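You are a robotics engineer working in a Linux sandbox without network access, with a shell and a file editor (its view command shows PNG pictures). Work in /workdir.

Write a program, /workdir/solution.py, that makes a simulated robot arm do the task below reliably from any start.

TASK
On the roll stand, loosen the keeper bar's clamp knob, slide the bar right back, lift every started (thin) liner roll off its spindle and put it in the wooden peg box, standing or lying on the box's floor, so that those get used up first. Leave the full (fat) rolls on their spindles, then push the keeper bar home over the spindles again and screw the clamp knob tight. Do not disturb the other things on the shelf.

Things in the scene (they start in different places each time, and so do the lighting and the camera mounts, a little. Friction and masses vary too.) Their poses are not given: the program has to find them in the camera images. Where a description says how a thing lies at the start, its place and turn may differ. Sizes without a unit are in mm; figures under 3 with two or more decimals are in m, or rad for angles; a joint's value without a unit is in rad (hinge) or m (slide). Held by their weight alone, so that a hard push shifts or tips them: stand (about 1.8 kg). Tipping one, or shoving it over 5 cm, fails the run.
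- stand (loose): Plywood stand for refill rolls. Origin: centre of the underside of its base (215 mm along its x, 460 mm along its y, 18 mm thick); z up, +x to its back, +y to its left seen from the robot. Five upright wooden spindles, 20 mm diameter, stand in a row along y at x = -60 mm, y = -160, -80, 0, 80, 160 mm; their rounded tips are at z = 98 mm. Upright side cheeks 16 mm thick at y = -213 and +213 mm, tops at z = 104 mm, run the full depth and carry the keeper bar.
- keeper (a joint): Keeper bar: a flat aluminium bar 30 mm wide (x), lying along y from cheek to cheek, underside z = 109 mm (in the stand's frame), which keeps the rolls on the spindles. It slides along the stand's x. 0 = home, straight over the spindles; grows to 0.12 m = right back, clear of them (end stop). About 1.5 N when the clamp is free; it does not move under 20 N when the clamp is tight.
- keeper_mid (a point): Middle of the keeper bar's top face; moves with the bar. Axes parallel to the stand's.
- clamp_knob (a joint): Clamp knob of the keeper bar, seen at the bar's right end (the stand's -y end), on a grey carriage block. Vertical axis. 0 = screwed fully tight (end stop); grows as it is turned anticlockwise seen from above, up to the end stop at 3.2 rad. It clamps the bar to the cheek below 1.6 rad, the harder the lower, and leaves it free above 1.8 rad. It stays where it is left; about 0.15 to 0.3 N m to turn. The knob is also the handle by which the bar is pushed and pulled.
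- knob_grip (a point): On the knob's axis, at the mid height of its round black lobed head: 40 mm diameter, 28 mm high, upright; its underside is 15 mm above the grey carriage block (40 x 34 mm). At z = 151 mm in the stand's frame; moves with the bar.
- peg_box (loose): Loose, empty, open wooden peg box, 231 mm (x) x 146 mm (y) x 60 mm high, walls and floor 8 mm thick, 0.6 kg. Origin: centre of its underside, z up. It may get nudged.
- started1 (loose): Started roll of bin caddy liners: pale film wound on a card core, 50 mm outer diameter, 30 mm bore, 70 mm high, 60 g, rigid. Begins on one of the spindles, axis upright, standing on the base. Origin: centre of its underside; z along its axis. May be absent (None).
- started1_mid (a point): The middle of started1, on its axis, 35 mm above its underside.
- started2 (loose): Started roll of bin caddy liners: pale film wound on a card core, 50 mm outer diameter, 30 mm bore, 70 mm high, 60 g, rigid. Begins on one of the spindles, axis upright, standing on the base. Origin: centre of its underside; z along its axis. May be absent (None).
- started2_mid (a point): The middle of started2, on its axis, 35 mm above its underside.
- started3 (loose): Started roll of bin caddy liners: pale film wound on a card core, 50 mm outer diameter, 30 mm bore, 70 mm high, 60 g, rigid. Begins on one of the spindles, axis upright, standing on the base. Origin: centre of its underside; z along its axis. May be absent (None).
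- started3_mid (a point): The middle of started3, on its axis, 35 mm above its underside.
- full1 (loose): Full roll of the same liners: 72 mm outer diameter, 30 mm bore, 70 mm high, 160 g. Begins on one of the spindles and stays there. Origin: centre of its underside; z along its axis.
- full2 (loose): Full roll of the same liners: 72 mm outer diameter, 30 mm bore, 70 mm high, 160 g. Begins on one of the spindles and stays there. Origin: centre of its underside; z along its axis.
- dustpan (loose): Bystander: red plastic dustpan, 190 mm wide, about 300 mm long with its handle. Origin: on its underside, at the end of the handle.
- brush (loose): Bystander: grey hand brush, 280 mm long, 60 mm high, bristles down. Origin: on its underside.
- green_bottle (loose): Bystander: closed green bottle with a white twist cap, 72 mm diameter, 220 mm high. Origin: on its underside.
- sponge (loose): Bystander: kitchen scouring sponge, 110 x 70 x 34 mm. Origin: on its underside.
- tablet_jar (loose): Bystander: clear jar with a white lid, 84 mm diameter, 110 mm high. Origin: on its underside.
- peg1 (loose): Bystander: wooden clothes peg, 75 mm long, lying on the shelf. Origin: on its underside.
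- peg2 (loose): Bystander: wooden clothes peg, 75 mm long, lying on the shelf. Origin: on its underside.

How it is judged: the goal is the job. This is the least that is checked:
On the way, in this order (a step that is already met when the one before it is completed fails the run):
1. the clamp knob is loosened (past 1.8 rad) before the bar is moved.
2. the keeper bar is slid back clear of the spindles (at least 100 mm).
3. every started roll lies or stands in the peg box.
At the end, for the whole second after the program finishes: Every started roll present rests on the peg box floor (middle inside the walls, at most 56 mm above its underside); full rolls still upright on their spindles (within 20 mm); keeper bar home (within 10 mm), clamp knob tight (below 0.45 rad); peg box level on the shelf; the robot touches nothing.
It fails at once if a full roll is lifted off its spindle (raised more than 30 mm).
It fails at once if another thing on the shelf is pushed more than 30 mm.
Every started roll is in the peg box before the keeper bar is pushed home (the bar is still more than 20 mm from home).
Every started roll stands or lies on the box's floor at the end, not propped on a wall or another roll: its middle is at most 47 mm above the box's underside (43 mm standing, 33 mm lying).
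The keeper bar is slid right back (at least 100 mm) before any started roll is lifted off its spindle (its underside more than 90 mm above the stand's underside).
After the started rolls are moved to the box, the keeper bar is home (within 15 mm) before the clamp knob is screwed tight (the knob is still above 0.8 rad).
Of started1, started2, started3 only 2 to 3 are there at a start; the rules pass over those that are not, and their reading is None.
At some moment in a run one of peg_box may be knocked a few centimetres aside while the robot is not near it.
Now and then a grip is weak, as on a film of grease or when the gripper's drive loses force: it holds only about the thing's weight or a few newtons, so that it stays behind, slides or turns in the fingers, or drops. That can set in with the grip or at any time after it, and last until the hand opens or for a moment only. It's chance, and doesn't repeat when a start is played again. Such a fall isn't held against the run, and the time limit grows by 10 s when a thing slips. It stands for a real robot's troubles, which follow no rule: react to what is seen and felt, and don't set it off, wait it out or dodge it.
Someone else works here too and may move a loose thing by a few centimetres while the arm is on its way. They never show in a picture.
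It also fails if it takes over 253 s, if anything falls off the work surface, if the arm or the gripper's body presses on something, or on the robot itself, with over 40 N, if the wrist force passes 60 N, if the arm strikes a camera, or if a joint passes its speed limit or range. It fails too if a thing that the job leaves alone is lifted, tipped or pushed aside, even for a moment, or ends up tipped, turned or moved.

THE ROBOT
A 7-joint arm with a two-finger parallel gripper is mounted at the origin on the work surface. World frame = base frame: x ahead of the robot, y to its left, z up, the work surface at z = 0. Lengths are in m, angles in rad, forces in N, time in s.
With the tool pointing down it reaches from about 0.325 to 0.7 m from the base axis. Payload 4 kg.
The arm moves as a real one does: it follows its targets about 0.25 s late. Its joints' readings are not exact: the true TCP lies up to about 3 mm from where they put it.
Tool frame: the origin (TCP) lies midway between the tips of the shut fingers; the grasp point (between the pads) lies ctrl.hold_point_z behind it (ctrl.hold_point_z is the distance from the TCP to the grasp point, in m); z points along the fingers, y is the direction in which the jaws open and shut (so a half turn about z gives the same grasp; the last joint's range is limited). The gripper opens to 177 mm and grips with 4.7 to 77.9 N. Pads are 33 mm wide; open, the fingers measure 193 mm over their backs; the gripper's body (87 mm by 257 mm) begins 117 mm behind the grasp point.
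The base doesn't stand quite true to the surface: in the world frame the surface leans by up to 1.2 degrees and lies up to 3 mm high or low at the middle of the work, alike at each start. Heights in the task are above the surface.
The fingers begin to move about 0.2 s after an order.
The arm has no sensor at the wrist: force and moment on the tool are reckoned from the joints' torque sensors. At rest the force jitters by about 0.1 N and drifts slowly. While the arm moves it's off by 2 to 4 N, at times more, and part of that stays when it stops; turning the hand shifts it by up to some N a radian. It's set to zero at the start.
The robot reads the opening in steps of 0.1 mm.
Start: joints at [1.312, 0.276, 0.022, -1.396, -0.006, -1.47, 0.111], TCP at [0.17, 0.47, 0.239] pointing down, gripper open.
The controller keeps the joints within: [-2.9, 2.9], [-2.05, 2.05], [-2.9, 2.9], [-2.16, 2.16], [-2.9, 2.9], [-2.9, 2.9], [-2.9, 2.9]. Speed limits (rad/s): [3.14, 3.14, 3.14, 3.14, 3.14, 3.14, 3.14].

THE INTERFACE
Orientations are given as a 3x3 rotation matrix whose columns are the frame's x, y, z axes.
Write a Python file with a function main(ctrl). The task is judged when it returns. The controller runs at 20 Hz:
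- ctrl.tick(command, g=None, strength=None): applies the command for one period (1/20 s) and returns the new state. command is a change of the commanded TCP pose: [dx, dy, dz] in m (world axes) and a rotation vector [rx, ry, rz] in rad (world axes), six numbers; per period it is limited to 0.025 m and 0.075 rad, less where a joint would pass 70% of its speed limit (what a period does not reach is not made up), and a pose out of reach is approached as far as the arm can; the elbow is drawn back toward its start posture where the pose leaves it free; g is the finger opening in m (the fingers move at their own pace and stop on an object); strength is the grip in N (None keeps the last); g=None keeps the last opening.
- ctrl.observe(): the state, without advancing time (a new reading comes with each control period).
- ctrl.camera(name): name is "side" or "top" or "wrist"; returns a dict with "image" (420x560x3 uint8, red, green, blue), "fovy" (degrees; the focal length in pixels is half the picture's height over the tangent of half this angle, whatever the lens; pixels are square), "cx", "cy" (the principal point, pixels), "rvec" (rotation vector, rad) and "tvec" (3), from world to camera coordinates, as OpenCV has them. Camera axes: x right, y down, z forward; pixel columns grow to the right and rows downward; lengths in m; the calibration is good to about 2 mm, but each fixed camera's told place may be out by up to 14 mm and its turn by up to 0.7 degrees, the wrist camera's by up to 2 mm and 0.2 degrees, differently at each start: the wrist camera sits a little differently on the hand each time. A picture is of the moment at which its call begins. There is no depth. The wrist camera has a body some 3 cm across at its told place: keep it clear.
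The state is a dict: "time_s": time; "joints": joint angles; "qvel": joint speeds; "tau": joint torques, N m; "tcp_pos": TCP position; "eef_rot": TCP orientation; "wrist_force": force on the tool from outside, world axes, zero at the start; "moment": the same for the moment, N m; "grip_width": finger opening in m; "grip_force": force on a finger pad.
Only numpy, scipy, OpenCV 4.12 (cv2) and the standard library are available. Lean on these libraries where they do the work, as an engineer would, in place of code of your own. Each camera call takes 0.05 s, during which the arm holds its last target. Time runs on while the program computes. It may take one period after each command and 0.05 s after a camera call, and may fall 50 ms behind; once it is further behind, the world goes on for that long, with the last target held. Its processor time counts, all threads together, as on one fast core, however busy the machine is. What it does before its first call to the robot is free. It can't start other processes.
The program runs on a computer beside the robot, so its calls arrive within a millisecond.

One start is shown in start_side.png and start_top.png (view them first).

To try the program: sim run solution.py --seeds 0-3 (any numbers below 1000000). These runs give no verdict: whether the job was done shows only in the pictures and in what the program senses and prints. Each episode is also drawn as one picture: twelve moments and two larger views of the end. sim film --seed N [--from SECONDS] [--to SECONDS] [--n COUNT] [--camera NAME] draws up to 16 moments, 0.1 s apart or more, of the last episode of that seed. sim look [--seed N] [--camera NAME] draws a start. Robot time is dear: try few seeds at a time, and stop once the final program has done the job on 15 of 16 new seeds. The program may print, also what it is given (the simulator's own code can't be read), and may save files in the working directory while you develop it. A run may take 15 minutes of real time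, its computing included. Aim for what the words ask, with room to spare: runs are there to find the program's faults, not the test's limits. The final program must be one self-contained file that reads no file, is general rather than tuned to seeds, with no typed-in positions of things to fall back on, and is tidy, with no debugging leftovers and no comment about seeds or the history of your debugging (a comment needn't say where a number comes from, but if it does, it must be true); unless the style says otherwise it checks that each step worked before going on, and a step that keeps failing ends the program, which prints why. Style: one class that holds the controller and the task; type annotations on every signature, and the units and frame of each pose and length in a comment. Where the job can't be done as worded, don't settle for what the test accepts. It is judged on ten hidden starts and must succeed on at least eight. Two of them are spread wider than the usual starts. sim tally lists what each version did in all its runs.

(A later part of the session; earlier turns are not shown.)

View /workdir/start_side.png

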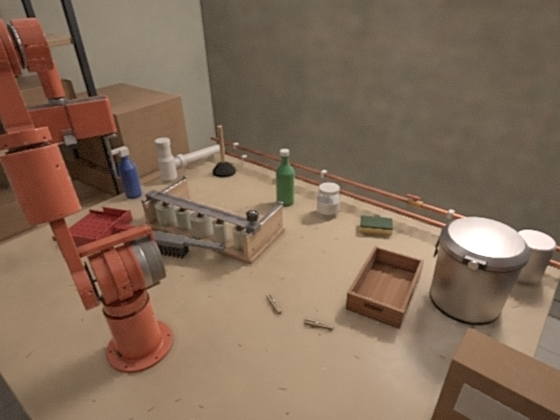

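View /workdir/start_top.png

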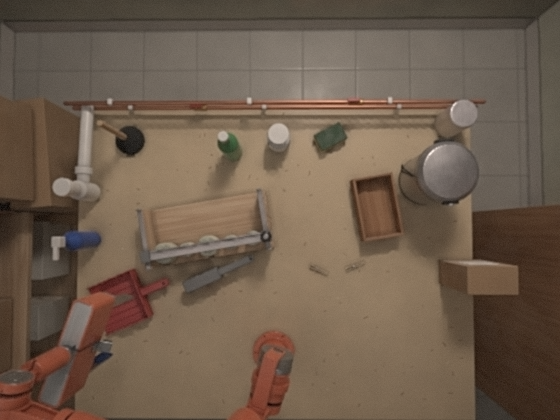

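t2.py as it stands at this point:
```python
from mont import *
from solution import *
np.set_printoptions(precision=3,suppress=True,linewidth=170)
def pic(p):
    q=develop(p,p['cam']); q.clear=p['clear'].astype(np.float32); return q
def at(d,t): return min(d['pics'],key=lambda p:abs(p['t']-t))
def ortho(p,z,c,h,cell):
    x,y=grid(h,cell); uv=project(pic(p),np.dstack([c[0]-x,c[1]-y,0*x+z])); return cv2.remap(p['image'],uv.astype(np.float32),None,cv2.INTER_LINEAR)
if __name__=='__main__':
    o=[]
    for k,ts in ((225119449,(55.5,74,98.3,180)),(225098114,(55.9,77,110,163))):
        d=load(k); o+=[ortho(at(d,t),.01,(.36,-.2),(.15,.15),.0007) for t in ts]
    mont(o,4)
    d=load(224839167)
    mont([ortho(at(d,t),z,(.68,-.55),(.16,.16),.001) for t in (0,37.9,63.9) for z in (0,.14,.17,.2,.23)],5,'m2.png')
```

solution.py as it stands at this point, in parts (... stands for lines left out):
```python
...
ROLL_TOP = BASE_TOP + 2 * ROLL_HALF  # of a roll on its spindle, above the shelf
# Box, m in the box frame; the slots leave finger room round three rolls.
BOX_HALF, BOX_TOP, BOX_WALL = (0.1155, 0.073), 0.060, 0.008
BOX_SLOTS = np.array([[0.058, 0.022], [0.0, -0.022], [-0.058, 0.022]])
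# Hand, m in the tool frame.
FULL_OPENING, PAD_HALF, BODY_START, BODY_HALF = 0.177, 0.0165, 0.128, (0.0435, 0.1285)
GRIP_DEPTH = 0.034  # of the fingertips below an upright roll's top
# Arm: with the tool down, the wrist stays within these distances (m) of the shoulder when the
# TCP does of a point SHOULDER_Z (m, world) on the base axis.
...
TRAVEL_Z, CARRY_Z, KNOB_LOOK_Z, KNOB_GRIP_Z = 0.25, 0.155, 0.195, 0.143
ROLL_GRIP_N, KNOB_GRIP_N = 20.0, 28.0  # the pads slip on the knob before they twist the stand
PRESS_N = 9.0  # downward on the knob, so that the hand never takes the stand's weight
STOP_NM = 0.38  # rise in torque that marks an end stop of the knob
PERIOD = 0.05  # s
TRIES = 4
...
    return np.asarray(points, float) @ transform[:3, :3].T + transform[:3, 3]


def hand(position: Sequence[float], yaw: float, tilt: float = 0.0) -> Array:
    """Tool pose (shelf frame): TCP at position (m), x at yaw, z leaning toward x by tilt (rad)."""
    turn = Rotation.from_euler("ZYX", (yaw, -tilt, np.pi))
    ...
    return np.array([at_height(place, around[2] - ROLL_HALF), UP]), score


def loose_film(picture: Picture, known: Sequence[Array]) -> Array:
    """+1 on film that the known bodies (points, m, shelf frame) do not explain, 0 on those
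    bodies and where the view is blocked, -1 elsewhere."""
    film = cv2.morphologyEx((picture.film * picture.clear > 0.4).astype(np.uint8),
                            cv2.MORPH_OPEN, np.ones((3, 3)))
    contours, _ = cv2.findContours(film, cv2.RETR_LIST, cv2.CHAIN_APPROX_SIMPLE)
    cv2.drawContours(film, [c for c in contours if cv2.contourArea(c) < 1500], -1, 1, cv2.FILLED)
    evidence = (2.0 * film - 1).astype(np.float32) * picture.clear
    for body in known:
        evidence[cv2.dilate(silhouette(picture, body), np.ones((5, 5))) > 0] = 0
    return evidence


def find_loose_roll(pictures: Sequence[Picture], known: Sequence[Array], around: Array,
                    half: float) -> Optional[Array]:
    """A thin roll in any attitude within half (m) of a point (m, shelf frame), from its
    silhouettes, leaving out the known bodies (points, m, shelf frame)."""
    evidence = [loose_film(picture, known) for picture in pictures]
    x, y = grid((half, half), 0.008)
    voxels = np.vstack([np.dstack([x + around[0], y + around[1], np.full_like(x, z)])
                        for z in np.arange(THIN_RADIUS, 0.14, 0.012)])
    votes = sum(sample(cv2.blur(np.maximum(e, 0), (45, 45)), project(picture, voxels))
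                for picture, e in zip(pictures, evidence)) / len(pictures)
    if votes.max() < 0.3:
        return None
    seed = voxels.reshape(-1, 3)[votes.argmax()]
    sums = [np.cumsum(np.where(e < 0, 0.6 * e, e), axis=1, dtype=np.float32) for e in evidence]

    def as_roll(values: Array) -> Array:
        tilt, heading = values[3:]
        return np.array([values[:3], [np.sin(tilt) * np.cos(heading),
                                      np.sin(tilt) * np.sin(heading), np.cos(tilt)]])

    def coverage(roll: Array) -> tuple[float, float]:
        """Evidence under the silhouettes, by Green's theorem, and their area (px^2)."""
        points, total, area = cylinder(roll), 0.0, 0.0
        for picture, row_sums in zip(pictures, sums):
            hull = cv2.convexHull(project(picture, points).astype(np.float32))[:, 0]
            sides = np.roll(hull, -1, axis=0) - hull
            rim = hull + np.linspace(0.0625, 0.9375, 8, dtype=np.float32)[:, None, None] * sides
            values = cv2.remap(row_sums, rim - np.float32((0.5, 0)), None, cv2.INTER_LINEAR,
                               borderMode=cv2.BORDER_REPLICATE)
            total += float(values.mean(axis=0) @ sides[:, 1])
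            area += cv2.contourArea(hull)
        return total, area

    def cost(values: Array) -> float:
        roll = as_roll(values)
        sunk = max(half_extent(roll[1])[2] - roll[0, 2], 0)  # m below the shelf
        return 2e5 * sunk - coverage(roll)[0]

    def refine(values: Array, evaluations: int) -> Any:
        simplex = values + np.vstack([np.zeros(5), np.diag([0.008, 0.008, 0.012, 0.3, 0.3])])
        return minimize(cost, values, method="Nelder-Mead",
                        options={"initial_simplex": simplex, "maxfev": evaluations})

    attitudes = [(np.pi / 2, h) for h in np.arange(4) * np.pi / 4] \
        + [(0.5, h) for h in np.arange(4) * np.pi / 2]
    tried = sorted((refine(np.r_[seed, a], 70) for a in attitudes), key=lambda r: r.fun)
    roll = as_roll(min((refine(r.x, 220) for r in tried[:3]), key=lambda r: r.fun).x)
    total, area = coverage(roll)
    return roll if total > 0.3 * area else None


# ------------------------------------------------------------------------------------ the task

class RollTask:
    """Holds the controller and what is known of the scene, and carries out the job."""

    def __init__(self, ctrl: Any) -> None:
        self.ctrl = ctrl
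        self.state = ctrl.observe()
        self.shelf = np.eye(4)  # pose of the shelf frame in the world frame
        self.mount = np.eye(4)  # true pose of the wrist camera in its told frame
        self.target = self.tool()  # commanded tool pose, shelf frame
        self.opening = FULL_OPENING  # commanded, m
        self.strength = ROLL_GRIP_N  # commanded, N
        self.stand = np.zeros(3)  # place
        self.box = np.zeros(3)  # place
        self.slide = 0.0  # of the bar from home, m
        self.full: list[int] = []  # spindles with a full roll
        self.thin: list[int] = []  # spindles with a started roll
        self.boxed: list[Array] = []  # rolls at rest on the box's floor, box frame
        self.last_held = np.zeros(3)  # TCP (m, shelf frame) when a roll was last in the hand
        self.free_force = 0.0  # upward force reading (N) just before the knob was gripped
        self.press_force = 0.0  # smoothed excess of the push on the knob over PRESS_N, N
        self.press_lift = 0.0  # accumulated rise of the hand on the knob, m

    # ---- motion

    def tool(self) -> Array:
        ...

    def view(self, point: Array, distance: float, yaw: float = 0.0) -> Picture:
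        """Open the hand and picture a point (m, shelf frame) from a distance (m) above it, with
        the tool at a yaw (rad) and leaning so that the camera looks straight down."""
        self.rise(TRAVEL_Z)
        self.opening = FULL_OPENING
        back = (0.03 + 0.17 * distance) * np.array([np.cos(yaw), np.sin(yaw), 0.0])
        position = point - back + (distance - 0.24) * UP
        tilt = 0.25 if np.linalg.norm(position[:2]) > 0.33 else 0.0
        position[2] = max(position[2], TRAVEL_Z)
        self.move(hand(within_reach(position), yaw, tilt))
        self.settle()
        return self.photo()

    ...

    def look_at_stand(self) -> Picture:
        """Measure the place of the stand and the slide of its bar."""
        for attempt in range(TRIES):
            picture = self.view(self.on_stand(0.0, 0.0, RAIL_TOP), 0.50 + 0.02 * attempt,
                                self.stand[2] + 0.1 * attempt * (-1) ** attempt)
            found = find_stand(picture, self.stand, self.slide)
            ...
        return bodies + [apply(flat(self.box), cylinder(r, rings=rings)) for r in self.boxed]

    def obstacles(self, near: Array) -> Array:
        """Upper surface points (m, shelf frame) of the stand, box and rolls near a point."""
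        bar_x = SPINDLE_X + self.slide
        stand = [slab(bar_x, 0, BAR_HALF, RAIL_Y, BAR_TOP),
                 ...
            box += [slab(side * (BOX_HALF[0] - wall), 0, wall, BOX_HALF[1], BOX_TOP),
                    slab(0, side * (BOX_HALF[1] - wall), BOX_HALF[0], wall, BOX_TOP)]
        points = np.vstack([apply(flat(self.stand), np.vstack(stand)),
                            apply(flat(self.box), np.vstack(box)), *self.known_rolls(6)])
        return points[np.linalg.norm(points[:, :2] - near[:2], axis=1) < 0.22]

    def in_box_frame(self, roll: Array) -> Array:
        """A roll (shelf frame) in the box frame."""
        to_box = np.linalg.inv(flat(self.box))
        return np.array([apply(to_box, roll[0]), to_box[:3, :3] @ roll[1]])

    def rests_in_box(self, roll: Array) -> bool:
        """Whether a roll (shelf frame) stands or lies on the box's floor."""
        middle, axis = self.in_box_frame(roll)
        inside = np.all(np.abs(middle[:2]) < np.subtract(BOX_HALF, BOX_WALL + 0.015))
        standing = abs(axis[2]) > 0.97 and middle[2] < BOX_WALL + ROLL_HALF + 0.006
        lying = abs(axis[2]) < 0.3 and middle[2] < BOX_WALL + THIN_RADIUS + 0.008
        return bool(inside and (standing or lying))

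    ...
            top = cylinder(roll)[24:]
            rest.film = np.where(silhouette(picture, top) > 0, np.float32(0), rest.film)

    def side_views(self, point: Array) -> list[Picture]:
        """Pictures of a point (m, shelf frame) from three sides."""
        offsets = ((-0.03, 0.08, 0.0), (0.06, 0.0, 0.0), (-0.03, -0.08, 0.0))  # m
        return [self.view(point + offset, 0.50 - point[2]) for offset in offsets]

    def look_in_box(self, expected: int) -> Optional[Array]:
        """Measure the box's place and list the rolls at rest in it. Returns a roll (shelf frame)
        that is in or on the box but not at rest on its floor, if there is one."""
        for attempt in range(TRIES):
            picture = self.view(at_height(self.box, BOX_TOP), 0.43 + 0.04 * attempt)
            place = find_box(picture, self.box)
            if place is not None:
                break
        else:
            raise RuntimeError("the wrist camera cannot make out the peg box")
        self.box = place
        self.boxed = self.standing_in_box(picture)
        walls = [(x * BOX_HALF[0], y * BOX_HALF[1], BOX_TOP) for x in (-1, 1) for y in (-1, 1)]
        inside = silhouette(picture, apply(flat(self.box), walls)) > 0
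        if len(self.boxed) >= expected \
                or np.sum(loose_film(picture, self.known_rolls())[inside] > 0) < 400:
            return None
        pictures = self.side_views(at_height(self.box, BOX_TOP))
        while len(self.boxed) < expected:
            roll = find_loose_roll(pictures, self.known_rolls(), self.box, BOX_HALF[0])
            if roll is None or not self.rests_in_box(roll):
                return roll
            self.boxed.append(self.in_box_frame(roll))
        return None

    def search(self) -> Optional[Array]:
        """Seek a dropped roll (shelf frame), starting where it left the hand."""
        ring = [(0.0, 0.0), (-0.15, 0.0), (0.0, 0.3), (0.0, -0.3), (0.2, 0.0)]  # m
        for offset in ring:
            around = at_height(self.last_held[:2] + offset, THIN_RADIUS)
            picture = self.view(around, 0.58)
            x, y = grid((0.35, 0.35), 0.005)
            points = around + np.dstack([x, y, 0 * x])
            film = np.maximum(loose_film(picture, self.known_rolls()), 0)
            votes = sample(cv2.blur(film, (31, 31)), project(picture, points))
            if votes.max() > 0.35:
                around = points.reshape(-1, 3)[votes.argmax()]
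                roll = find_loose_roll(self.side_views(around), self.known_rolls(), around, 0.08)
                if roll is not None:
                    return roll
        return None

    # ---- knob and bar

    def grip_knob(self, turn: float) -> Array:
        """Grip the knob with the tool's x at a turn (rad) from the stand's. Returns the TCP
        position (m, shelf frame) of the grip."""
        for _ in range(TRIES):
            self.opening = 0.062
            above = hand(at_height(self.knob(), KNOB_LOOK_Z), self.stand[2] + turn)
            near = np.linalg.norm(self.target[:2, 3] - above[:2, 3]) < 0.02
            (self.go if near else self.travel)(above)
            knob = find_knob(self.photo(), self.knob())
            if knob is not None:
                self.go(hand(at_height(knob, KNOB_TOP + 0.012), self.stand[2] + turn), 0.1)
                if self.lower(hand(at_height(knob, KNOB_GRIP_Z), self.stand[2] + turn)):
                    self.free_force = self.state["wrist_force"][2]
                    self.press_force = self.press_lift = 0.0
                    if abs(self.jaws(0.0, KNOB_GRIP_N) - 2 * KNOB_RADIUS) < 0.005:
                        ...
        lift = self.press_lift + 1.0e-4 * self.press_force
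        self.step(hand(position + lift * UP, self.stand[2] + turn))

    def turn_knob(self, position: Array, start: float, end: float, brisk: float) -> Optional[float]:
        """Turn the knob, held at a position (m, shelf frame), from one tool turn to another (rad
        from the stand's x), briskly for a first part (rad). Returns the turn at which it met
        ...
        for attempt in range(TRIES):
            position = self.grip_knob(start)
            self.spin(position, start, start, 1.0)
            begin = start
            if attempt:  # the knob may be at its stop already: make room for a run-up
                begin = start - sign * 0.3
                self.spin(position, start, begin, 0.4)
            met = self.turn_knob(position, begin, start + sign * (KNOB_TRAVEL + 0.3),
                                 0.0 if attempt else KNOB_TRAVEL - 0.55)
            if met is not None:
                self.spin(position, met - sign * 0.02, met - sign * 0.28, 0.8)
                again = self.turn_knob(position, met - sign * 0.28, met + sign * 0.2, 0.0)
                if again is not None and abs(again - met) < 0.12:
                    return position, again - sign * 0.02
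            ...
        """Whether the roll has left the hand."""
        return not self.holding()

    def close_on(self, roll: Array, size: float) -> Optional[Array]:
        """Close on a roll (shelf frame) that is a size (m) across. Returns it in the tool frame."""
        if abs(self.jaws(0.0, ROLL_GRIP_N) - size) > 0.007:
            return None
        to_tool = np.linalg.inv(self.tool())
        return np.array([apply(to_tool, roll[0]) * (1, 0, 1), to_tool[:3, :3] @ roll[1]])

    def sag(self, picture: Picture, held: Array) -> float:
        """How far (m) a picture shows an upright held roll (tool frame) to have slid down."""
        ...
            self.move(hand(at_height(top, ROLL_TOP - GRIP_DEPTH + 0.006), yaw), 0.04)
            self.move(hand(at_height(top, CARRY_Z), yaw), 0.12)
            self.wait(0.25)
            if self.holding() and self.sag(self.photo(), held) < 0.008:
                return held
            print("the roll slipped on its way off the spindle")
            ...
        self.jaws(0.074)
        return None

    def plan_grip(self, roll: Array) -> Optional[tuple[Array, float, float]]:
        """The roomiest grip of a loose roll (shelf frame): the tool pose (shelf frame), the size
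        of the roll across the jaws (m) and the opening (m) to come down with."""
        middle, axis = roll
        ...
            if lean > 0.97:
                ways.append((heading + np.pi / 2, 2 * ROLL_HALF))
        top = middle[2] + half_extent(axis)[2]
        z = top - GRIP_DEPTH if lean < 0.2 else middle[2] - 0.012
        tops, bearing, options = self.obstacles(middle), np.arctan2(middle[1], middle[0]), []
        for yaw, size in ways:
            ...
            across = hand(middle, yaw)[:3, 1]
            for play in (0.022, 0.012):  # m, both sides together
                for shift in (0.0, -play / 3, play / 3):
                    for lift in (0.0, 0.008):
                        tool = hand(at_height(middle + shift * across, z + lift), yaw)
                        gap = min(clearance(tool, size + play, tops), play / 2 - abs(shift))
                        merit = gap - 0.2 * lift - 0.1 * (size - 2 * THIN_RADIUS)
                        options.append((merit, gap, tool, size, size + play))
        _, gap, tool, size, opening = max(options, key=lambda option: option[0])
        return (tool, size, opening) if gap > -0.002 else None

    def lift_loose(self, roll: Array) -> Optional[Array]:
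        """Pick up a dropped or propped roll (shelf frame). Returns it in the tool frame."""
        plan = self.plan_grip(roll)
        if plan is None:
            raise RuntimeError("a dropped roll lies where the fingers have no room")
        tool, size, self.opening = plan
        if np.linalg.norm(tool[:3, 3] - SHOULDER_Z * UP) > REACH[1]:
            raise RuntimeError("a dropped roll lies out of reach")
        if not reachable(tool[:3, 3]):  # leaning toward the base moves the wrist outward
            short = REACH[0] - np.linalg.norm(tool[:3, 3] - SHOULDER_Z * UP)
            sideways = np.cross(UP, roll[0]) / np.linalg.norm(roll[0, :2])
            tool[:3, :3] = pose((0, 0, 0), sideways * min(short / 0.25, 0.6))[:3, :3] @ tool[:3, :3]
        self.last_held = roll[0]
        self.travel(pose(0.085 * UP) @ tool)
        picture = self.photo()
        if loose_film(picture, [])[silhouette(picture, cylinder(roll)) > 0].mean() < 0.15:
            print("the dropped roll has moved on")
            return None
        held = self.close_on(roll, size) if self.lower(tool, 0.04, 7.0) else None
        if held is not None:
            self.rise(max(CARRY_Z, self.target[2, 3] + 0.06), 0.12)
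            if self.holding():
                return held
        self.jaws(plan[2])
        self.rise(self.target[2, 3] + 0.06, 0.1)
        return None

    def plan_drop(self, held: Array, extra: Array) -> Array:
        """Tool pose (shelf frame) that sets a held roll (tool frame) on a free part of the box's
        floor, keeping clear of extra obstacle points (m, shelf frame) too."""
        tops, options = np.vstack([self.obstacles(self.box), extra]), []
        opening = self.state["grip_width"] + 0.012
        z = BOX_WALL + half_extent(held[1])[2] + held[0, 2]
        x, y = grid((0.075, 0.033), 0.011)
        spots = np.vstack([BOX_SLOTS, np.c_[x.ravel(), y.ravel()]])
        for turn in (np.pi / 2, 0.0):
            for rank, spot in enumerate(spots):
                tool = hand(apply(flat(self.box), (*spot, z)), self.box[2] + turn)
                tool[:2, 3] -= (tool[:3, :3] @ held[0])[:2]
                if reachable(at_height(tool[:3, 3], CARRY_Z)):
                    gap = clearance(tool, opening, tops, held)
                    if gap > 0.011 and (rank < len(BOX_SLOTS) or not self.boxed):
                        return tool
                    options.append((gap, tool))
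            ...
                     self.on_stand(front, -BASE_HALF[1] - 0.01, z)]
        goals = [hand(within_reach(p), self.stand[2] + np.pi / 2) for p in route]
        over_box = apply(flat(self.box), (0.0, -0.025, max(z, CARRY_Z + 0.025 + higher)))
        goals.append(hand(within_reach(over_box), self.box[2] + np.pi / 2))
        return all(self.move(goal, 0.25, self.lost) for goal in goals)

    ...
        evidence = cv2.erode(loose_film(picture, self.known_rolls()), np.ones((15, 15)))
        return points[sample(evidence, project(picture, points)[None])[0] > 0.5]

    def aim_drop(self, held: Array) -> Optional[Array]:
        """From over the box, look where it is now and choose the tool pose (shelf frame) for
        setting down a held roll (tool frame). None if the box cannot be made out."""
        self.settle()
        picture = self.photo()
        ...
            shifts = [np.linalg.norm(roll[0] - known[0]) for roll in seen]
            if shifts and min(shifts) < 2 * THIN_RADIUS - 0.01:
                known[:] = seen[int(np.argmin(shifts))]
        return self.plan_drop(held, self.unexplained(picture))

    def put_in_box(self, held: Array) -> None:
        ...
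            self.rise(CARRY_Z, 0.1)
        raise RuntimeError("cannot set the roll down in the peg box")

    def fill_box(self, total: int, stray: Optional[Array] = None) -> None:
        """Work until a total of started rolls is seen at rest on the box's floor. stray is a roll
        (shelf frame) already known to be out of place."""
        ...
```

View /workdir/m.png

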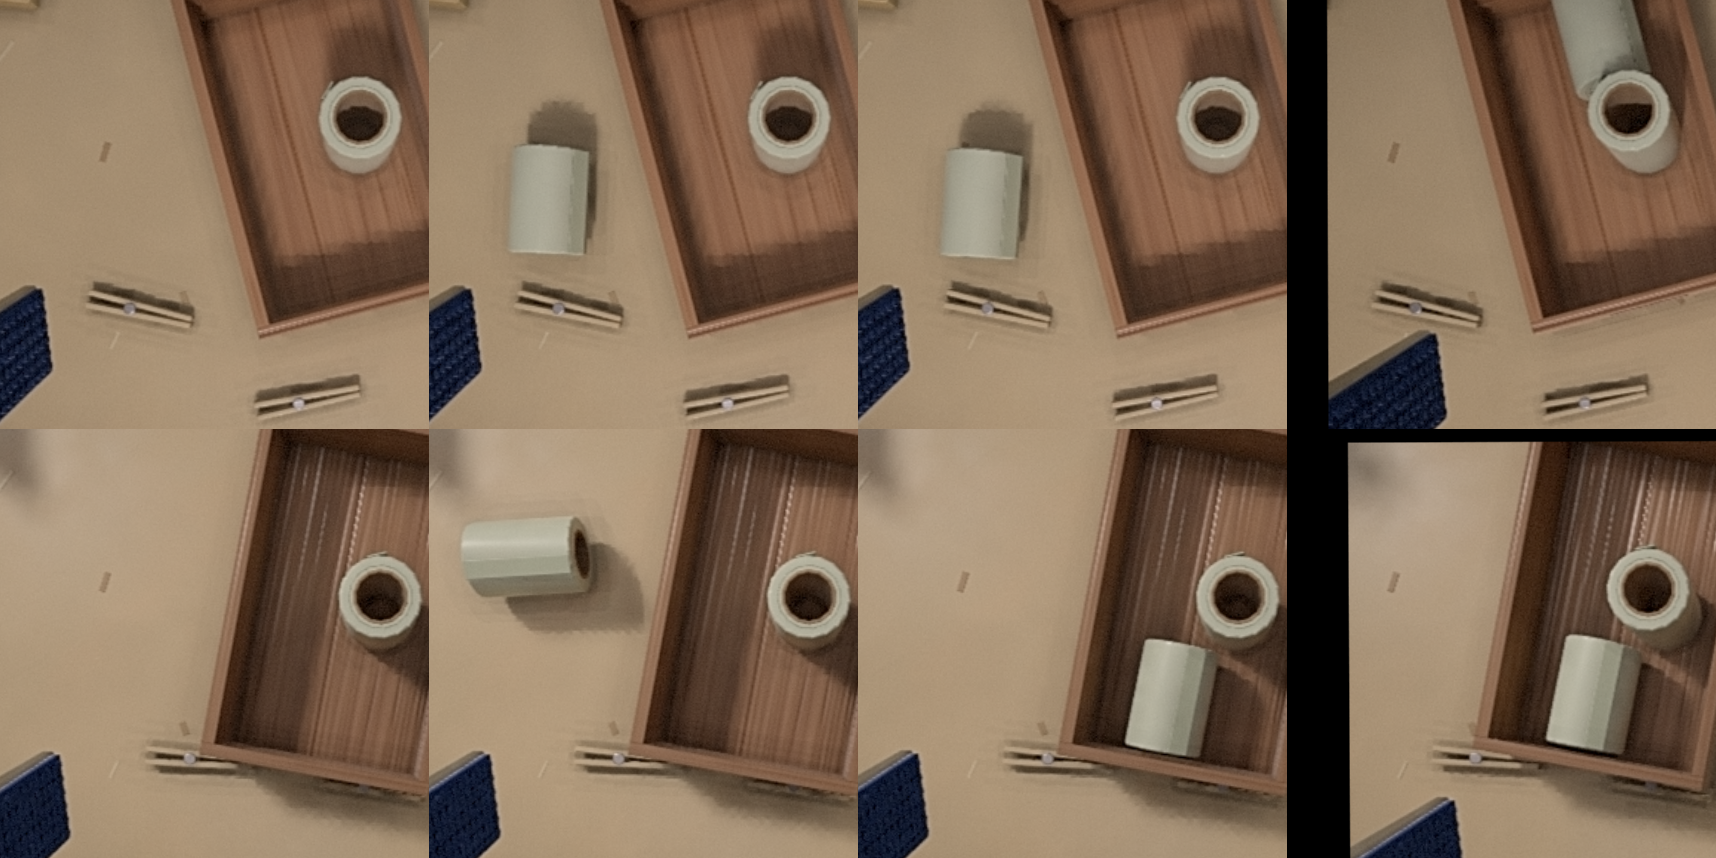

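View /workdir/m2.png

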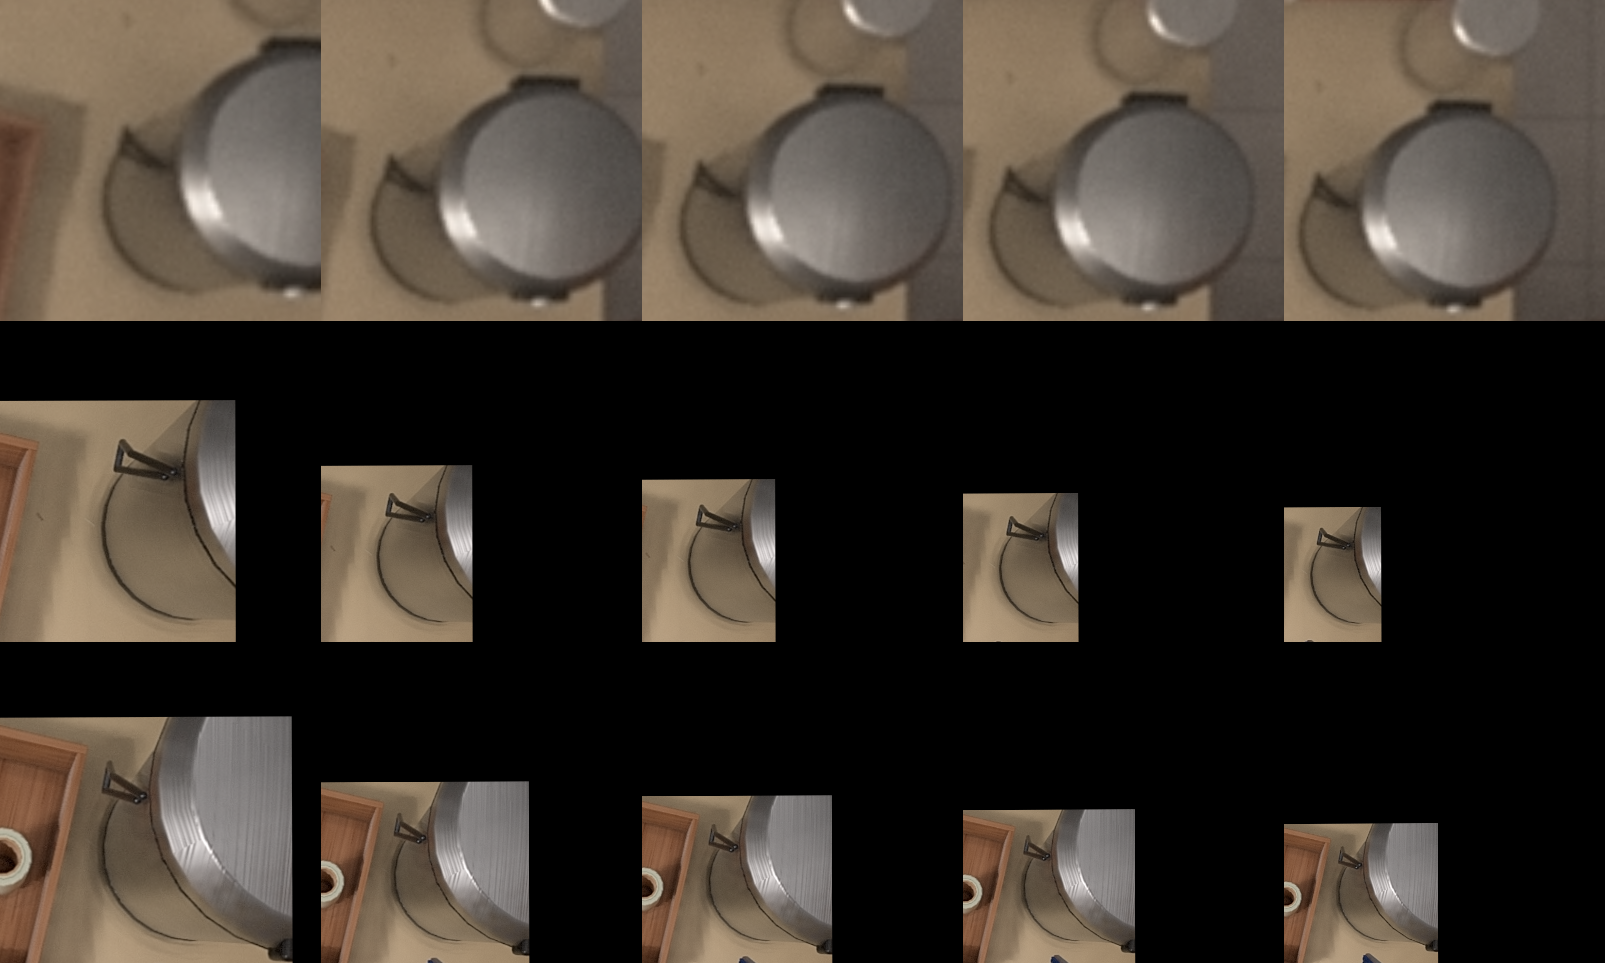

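```bash
cd /workdir; python3 - <<'E'
s=open('solution.py').read()
def rep(a,b):
    global s
    assert s.count(a)==1,a
    s=s.replace(a,b)
def sub(a,b,new):
    global s
    i=s.index(a); j=s.index(b,i); s=s[:i]+new+s[j:]
rep("[[0.058, 0.022], [0.0, -0.022], [-0.058, 0.022]]","[[0.0, -0.021], [0.054, 0.030], [-0.054, 0.030]]")
rep("STOP_NM = 0.38  # rise in torque that marks an end stop of the knob","""STOP_NM = 0.38  # rise over the running torque that marks an end stop of the knob
STUCK_NM = 0.85  # rise over the resting torque that marks a knob gripped at its end stop""")
sub("def loose_film(","# ------------------------------------------------------------------------------------ the task",'''def loose_film(picture: Picture, known: Sequence[Array]) -> Array:
    """Evidence for a roll: +1 on film that the known bodies (points, m, shelf frame) do not
    explain, 0 on those bodies and where the view is blocked, negative elsewhere."""
    film = cv2.morphologyEx((picture.film * picture.clear > 0.3).astype(np.uint8),
                            cv2.MORPH_OPEN, np.ones((3, 3)))
    contours, _ = cv2.findContours(film, cv2.RETR_LIST, cv2.CHAIN_APPROX_SIMPLE)
    for contour in contours:
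        if cv2.contourArea(contour) < 4500:  # px^2: closes the bores
            cv2.fillPoly(film, [contour], 1)
    evidence = np.where(film > 0, 1.0, -0.6).astype(np.float32) * picture.clear
    for body in known:
        evidence[cv2.dilate(silhouette(picture, body), np.ones((3, 3))) > 0] = 0
    evidence[[0, -1]] = 0
    return evidence


def coverage(picture: Picture, row_sums: Array, roll: Array) -> Array:
    """Sum of a map under a roll's silhouette, by Green's theorem from the map's running sums
    along its rows, and the silhouette's area (px^2)."""
    hull = cv2.convexHull(project(picture, cylinder(roll)).astype(np.float32))[:, 0]
    sides = np.roll(hull, -1, axis=0) - hull
    rim = hull + np.linspace(0.0625, 0.9375, 8, dtype=np.float32)[:, None, None] * sides
    values = cv2.remap(row_sums, rim - np.float32((0.5, 0)), None, cv2.INTER_LINEAR,
                       borderMode=cv2.BORDER_REPLICATE)
    return np.array([values.mean(axis=0) @ sides[:, 1], cv2.contourArea(hull)])


def descend(cost: Callable[[Array], float], start: Array, steps: Sequence[float],
            evaluations: int) -> Any:
    """Simplex search from a start, with first steps in the units of its values."""
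    simplex = start + np.vstack([np.zeros(len(steps)), np.diag(steps)])
    return minimize(cost, start, method="Nelder-Mead",
                    options={"initial_simplex": simplex, "maxfev": evaluations})


def find_loose_roll(pictures: Sequence[Picture], known: Sequence[Array], around: Array,
                    half: float) -> Optional[Array]:
    """A thin roll in any attitude within half (m) of a point (m, shelf frame), from its
    silhouettes, leaving out the known bodies (points, m, shelf frame)."""
    evidence = [loose_film(picture, known) for picture in pictures]
    x, y = grid((half, half), 0.008)
    voxels = np.vstack([np.dstack([x + around[0], y + around[1], np.full_like(x, z)])
                        for z in np.arange(THIN_RADIUS, 0.14, 0.012)])
    votes = sum(sample(cv2.blur(np.maximum(e, 0), (45, 45)), project(picture, voxels))
                for picture, e in zip(pictures, evidence)) / len(pictures)
    if votes.max() < 0.3:
        return None
    seed = voxels.reshape(-1, 3)[votes.argmax()]
    sums = [np.cumsum(e, axis=1) for e in evidence]

    def as_roll(values: Array) -> Array:
        tilt, heading = values[3:]
        return np.array([values[:3], [np.sin(tilt) * np.cos(heading),
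                                      np.sin(tilt) * np.sin(heading), np.cos(tilt)]])

    def covered(roll: Array) -> Array:
        return sum(coverage(picture, row_sums, roll) for picture, row_sums in zip(pictures, sums))

    def cost(values: Array) -> float:
        roll = as_roll(values)
        sunk = max(half_extent(roll[1])[2] - roll[0, 2], 0)  # m below the shelf
        return 2e5 * sunk - covered(roll)[0]

    steps = (0.008, 0.008, 0.012, 0.3, 0.3)
    attitudes = [(np.pi / 2, h) for h in np.arange(4) * np.pi / 4] \\
        + [(0.5, h) for h in np.arange(4) * np.pi / 2]
    tried = sorted((descend(cost, np.r_[seed, a], steps, 70) for a in attitudes),
                   key=lambda result: result.fun)
    best = min((descend(cost, result.x, steps, 220) for result in tried[:3]),
               key=lambda result: result.fun)
    total, area = covered(as_roll(best.x))
    return as_roll(best.x) if total > 0.3 * area else None


def follow_roll(picture: Picture, known: Sequence[Array], roll: Array) -> Optional[Array]:
    """A roll (shelf frame) found again in one picture after a small shift and turn on the level,
    leaving out the known bodies (points, m, shelf frame)."""
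    sums = np.cumsum(loose_film(picture, known), axis=1)

    def moved(change: Array) -> Array:
        return np.array([roll[0] + (*change[:2], 0), flat(change)[:3, :3] @ roll[1]])

    change = descend(lambda c: -coverage(picture, sums, moved(c))[0], np.zeros(3),
                     (0.006, 0.006, 0.15), 120).x
    total, area = coverage(picture, sums, moved(change))
    return moved(change) if total > 0.6 * area else None


''')
rep('''        back = (0.03 + 0.17 * distance) * np.array([np.cos(yaw), np.sin(yaw), 0.0])
        position = point - back + (distance - 0.24) * UP
        tilt = 0.25 if np.linalg.norm(position[:2]) > 0.33 else 0.0
        position[2] = max(position[2], TRAVEL_Z)
        self.move(hand(within_reach(position), yaw, tilt))
''','''        tilt = float(np.clip(2.5 * (np.hypot(point[0], point[1]) - 0.37), 0.0, 0.25))
        ahead = distance * np.tan(tilt - 0.08) * np.array([np.cos(yaw), np.sin(yaw), 0.0])
        position = point - ahead + distance * UP - hand((0, 0, 0), yaw, tilt)[:3, :3] @ CAMERA_SEAT
        position[2] = max(position[2], TRAVEL_Z)
        self.move(hand(within_reach(position), yaw, tilt))
''')
rep('''the tool at a yaw (rad) and leaning so that the camera looks straight down."""''','''the tool at a yaw (rad), so that the point shows in the free part above the fingers."""''')
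rep("GRIP_DEPTH = 0.034","CAMERA_SEAT = np.array([0.086, 0.019, -0.224])  # near enough for aiming the wrist camera\nGRIP_DEPTH = 0.034")
sub("    def side_views(","    # ---- knob and bar",'''    def side_views(self, point: Array) -> list[Picture]:
        """Pictures of a point (m, shelf frame) from three sides."""
        offsets = ((0.0, 0.085, 0.0), (0.07, 0.0, 0.0), (0.0, -0.085, 0.0))  # m
        return [self.view(point + offset, 0.50 - point[2]) for offset in offsets]

    def look_in_box(self, expected: int) -> Optional[Array]:
        """Measure the box's place and list the rolls at rest in it, up to an expected number.
        Returns a roll (shelf frame) in or on the box but not at rest on its floor, if any."""
        for attempt in range(TRIES):
            picture = self.view(at_height(self.box + (0.025, 0, 0), BOX_TOP), 0.43 + 0.04 * attempt)
            place = find_box(picture, self.box)
            if place is not None:
                break
        else:
            raise RuntimeError("the wrist camera cannot make out the peg box")
        self.box = place
        lying = [roll for roll in self.boxed if abs(roll[1, 2]) < 0.5]
        self.boxed = self.standing_in_box(picture)
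        for roll in lying:
            found = follow_roll(picture, self.known_rolls(), carried(flat(self.box), roll))
            if found is not None and self.rests_in_box(found):
                self.boxed.append(self.in_box_frame(found))
        inside = silhouette(picture, apply(flat(self.box), slab(0, 0, *BOX_HALF, BOX_TOP))) > 0
        if len(self.boxed) >= expected \\
                or np.sum(loose_film(picture, self.known_rolls())[inside] > 0) < 600:
            return None
        pictures = self.side_views(at_height(self.box, BOX_TOP))
        while len(self.boxed) < expected:
            roll = find_loose_roll(pictures, self.known_rolls(), self.box, BOX_HALF[0])
            if roll is None or not self.rests_in_box(roll):
                return roll
            self.boxed.append(self.in_box_frame(roll))
        return None

    def search(self) -> Optional[Array]:
        """Seek a dropped roll (shelf frame), starting where it left the hand."""
        x, y = grid((0.35, 0.35), 0.005)
        for offset in ((0.0, 0.0), (0.2, 0.0), (0.0, -0.3), (0.0, 0.3), (-0.15, 0.0)):  # m
            around = at_height(self.last_held[:2] + offset, THIN_RADIUS)
            picture = self.view(around, 0.58)
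            points = around + np.dstack([x, y, 0 * x])
            film = np.maximum(loose_film(picture, self.known_rolls()), 0)
            votes = sample(cv2.blur(film, (31, 31)), project(picture, points))
            if votes.max() > 0.35:
                around = points.reshape(-1, 3)[votes.argmax()]
                pictures = self.side_views(around)
                roll = find_loose_roll(pictures, self.known_rolls(), around, 0.08)
                if roll is not None:
                    self.clutter = self.grey_things(pictures, roll[0])
                    return roll
        return None

    def grey_things(self, pictures: Sequence[Picture], near: Array) -> Array:
        """Points (m, shelf frame) round a point, off the stand and at the height of the brush,
        that all the pictures show as grey."""
        points = slab(near[0], near[1], 0.1, 0.1, BRUSH_TOP)
        grey = np.all([sample(picture.edges[METAL] * picture.clear,
                              project(picture, points)[None])[0] > 0.7 for picture in pictures], 0)
        off_stand = side_gap(apply(np.linalg.inv(flat(self.stand)), points), *BASE_HALF) > 0.015
        return points[grey & off_stand]

''')
rep("# Hand, m in","BRUSH_TOP = 0.060  # m above the shelf\n# Hand, m in")
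rep("        self.last_held = np.zeros(3)","        self.clutter = np.zeros((0, 3))  # points on other things near a dropped roll, m, shelf\n        self.last_held = np.zeros(3)")
rep("*self.known_rolls(6)])","*self.known_rolls(6),\n                            self.clutter])")
rep("of the stand, box and rolls near a point","of the known things near a point")
rep('''def hand(position''','''def carried(transform: Array, roll: Array) -> Array:
    """A roll carried out of a frame by that frame's pose."""
    return np.array([apply(transform, roll[0]), transform[:3, :3] @ roll[1]])


def hand(position''')
rep('''        to_box = np.linalg.inv(flat(self.box))
        return np.array([apply(to_box, roll[0]), to_box[:3, :3] @ roll[1]])
''','''        return carried(np.linalg.inv(flat(self.box)), roll)
''')
rep('''        to_tool = np.linalg.inv(self.tool())
        return np.array([apply(to_tool, roll[0]) * (1, 0, 1), to_tool[:3, :3] @ roll[1]])
''','''        held = carried(np.linalg.inv(self.tool()), roll)
        held[0, 1] = 0.0  # the jaws have centred it
        return held
''')
rep("BOX_WALL + THIN_RADIUS + 0.008","BOX_WALL + THIN_RADIUS + 0.009")
# knob
sub("    def turn_knob(","    def spin(",'''    def turn_knob(self, position: Array, start: float, end: float, brisk: float,
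                  fresh: bool) -> Optional[float]:
        """Turn the knob, held at a position (m, shelf frame), from one tool turn to another (rad
        from the stand's x), briskly for a first part (rad); fresh: it has only just been gripped.
        Returns the turn at which it met resistance, if it did."""
        sign, turn = np.sign(end - start), start
        torques = [-sign * self.state["tau"][6]]
        while sign * (end - turn) > 0:
            turn += sign * PERIOD * (0.8 if abs(turn - start) < brisk else 0.3)
            self.step_on_knob(position, turn)
            torques.append(-sign * self.state["tau"][6])
            now = np.mean(torques[-2:])
            stuck = fresh and len(torques) < 20 and now - torques[0] > STUCK_NM
            if stuck or (len(torques) > 13 and now - np.median(torques[7:-4][-16:]) > STOP_NM):
                x_axis = flat(self.stand)[:3, :3].T @ self.tool()[:3, 0]
                met = float(np.arctan2(x_axis[1], x_axis[0]))
                self.spin(position, turn, met - sign * 0.02, 1.4)
                return met
        return None

''')
sub("            begin = start\n","            if met is not None:",'''            met = self.turn_knob(position, start, start + sign * (KNOB_TRAVEL + 0.3),
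                                 0.0 if attempt else KNOB_TRAVEL - 0.55, True)
''')
rep("met + sign * 0.2, 0.0)","met + sign * 0.2, 0.0, False)")
# rolls
rep('''    def close_on(''','''    def firm(self) -> bool:
        """Whether a roll is held with the force that was ordered."""
        return self.holding() and self.state["grip_force"] > 0.5 * ROLL_GRIP_N

    def close_on(''')
rep("if self.holding() and self.sag(","if self.firm() and self.sag(")
rep("middle[2] - 0.012","middle[2] - 0.007  # passes over pegs")
rep("for lift in (0.0, 0.008):","for lift in (0.0, 0.004 if lean > 0.9 else 0.012):")
sub("    def lift_loose(","    def plan_drop(",'''    def lift_loose(self, roll: Array) -> Optional[Array]:
        """Pick up a dropped or propped roll (shelf frame). Returns it in the tool frame, or None
        if it has to be sought again."""
        self.last_held = roll[0]
        for _ in range(TRIES):
            tool, _, opening = self.plan_grip(roll)
            if np.linalg.norm(self.target[:3, 3] - tool[:3, 3]) > 0.1:
                self.rise(TRAVEL_Z)
                self.opening = opening
                self.travel(pose(0.085 * UP) @ tool)
            roll = follow_roll(self.photo(), self.known_rolls(), roll)
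            if roll is None:
                print("the dropped roll has moved on")
                return None
            tool, size, self.opening = self.plan_grip(roll)
            above, opening = pose(0.085 * UP) @ tool, self.opening
            self.go(above)
            held = self.close_on(roll, size) if self.lower(tool, 0.045, 7.0) else None
            if held is not None:
                self.move(pose(0.02 * UP) @ tool, 0.06)
                self.wait(0.3)
                if self.firm():
                    self.rise(max(CARRY_Z, above[2, 3]), 0.15)
                    return held
                print("the dropped roll slipped in the fingers")
                self.lower(tool, 0.04, 5.0)
            if self.lost():
                self.move(above, 0.12)
            self.jaws(opening)
            self.go(above, 0.12)
        return None

    def box_yaw(self, turn: float) -> float:
        """Tool yaw (rad, shelf frame) at a turn (rad) from the box's x, or as near to that as the
        last joint's range allows."""
        return min(self.box[2] + turn, np.arctan2(self.box[1], self.box[0]) + 2.6)

''')
rep('''-> Optional[tuple[Array, float, float]]:
        """The roomiest''','''-> tuple[Array, float, float]:
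        """The roomiest''')
rep('''        return (tool, size, opening) if gap > -0.002 else None
''','''        if gap < -0.003:
            raise RuntimeError("a dropped roll lies where the fingers have no room")
        distance = np.linalg.norm(tool[:3, 3] - SHOULDER_Z * UP)
        if distance > REACH[1] or distance < REACH[0] - 0.15:
            raise RuntimeError("a dropped roll lies out of reach")
        lean_in = 4 * max(REACH[0] - distance, 0)  # rad; leaning moves the wrist outward
        sideways = np.array([-np.sin(bearing), np.cos(bearing), 0.0])
        tool[:3, :3] = pose((0, 0, 0), lean_in * sideways)[:3, :3] @ tool[:3, :3]
        return tool, size, opening
''')
rep("(*spot, z)), self.box[2] + turn)","(*spot, z)), self.box_yaw(turn))")
rep("hand(within_reach(over_box), self.box[2] + np.pi / 2)","hand(within_reach(over_box), self.box_yaw(np.pi / 2))")
rep("if gap > 0.011 and (rank < len(BOX_SLOTS) or not self.boxed):","if gap > 0.007 and rank < len(BOX_SLOTS):")
rep('''    def aim_drop(self, held: Array) -> Optional[Array]:
        """From over the box, look where it is now and choose the tool pose (shelf frame) for
        setting down a held roll (tool frame). None if the box cannot be made out."""''','''    def aim_drop(self, held: Array, shun: Array) -> Optional[Array]:
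        """From over the box, look where it is now and choose the tool pose (shelf frame) for
        setting down a held roll (tool frame) away from points to shun (m, shelf frame). None if
        the box cannot be made out."""''')
rep("self.plan_drop(held, self.unexplained(picture))","self.plan_drop(held, np.vstack([self.unexplained(picture), shun]))")
sub("        for attempt in range(TRIES):\n            tool = self.aim_drop","    def fill_box(",'''        shun = np.zeros((0, 3))
        for attempt in range(TRIES):
            tool = self.aim_drop(held, shun) if self.carry_to_box(0.03 * attempt) else None
            if tool is not None and self.move(pose(0.08 * UP) @ tool, 0.2, self.lost):
                self.wait(0.3)
                if self.lower(pose(0.008 * UP) @ tool, 0.06, 6.0):
                    self.lower(pose(-0.025 * UP) @ tool, 0.02, 4.0)
                if self.holding() and self.target[2, 3] - tool[2, 3] < GRIP_DEPTH:
                    roll = carried(self.tool(), held)
                    if self.rests_in_box(roll):
                        self.boxed.append(self.in_box_frame(roll))
                    self.jaws(self.state["grip_width"] + 0.012)
                    self.rise(self.target[2, 3] + 0.04, 0.1)
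                    return
                shun = at_height(tool[:3, 3], 0.0)[None]
            if self.lost():
                print("the roll fell on its way into the box")
                self.rise(TRAVEL_Z)
                return
            self.rise(CARRY_Z, 0.1)
        raise RuntimeError("cannot set the roll down in the peg box")

''')
open('solution.py','w').write(s)
E
cat > t3.py <<'E'
from t2 import *
import sys,glob
o=[]
for f in sys.argv[1:]:
    d=load(f); sc=[]
    for p in d['pics'][1:]:
        if p['tool'][2,3]>.24 and np.linalg.norm(p['tool'][:2,3]-p['box'][:2])<.15:
            q=pic(p); r,s=find_ring(q,at_height(p['box'],.078),.025,(.085,.043),p['box'][2]); sc.append(round(s,2))
    print(f,sc)
    P=[p for p in d['pics'][1:] if p['tool'][2,3]>.24 and p['slide']>.1]
    for p in (P[0],P[len(P)//2],P[-3]):
        e=loose_film(pic(p),[]); im=p['image'].copy(); cv2.drawContours(im,cv2.findContours((e>0).astype(np.uint8),1,1)[0],-1,(255,0,0),1); o.append(im)
mont(o,3)
E
python3 t3.py 225182197 225119449 225148052 225098114
```

View /workdir/m.png

```text
225182197 [0.0, 0.0, 0.0, 0.16, 0.14, 0.8, 0.82, 0.81, 0.82, 0.82, 0.81]
225119449 [0.87, 0.87, 0.82, 0.87, 0.84, 0.84, 0.84, 0.84]
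225148052 [0.0, 0.15, 0.13, 0.94, 0.93, 0.94, 0.93, 0.93, 0.94]
225098114 [0.92, 0.92, 0.88, 0.91, 0.92, 0.92, 0.92, 0.91]
```

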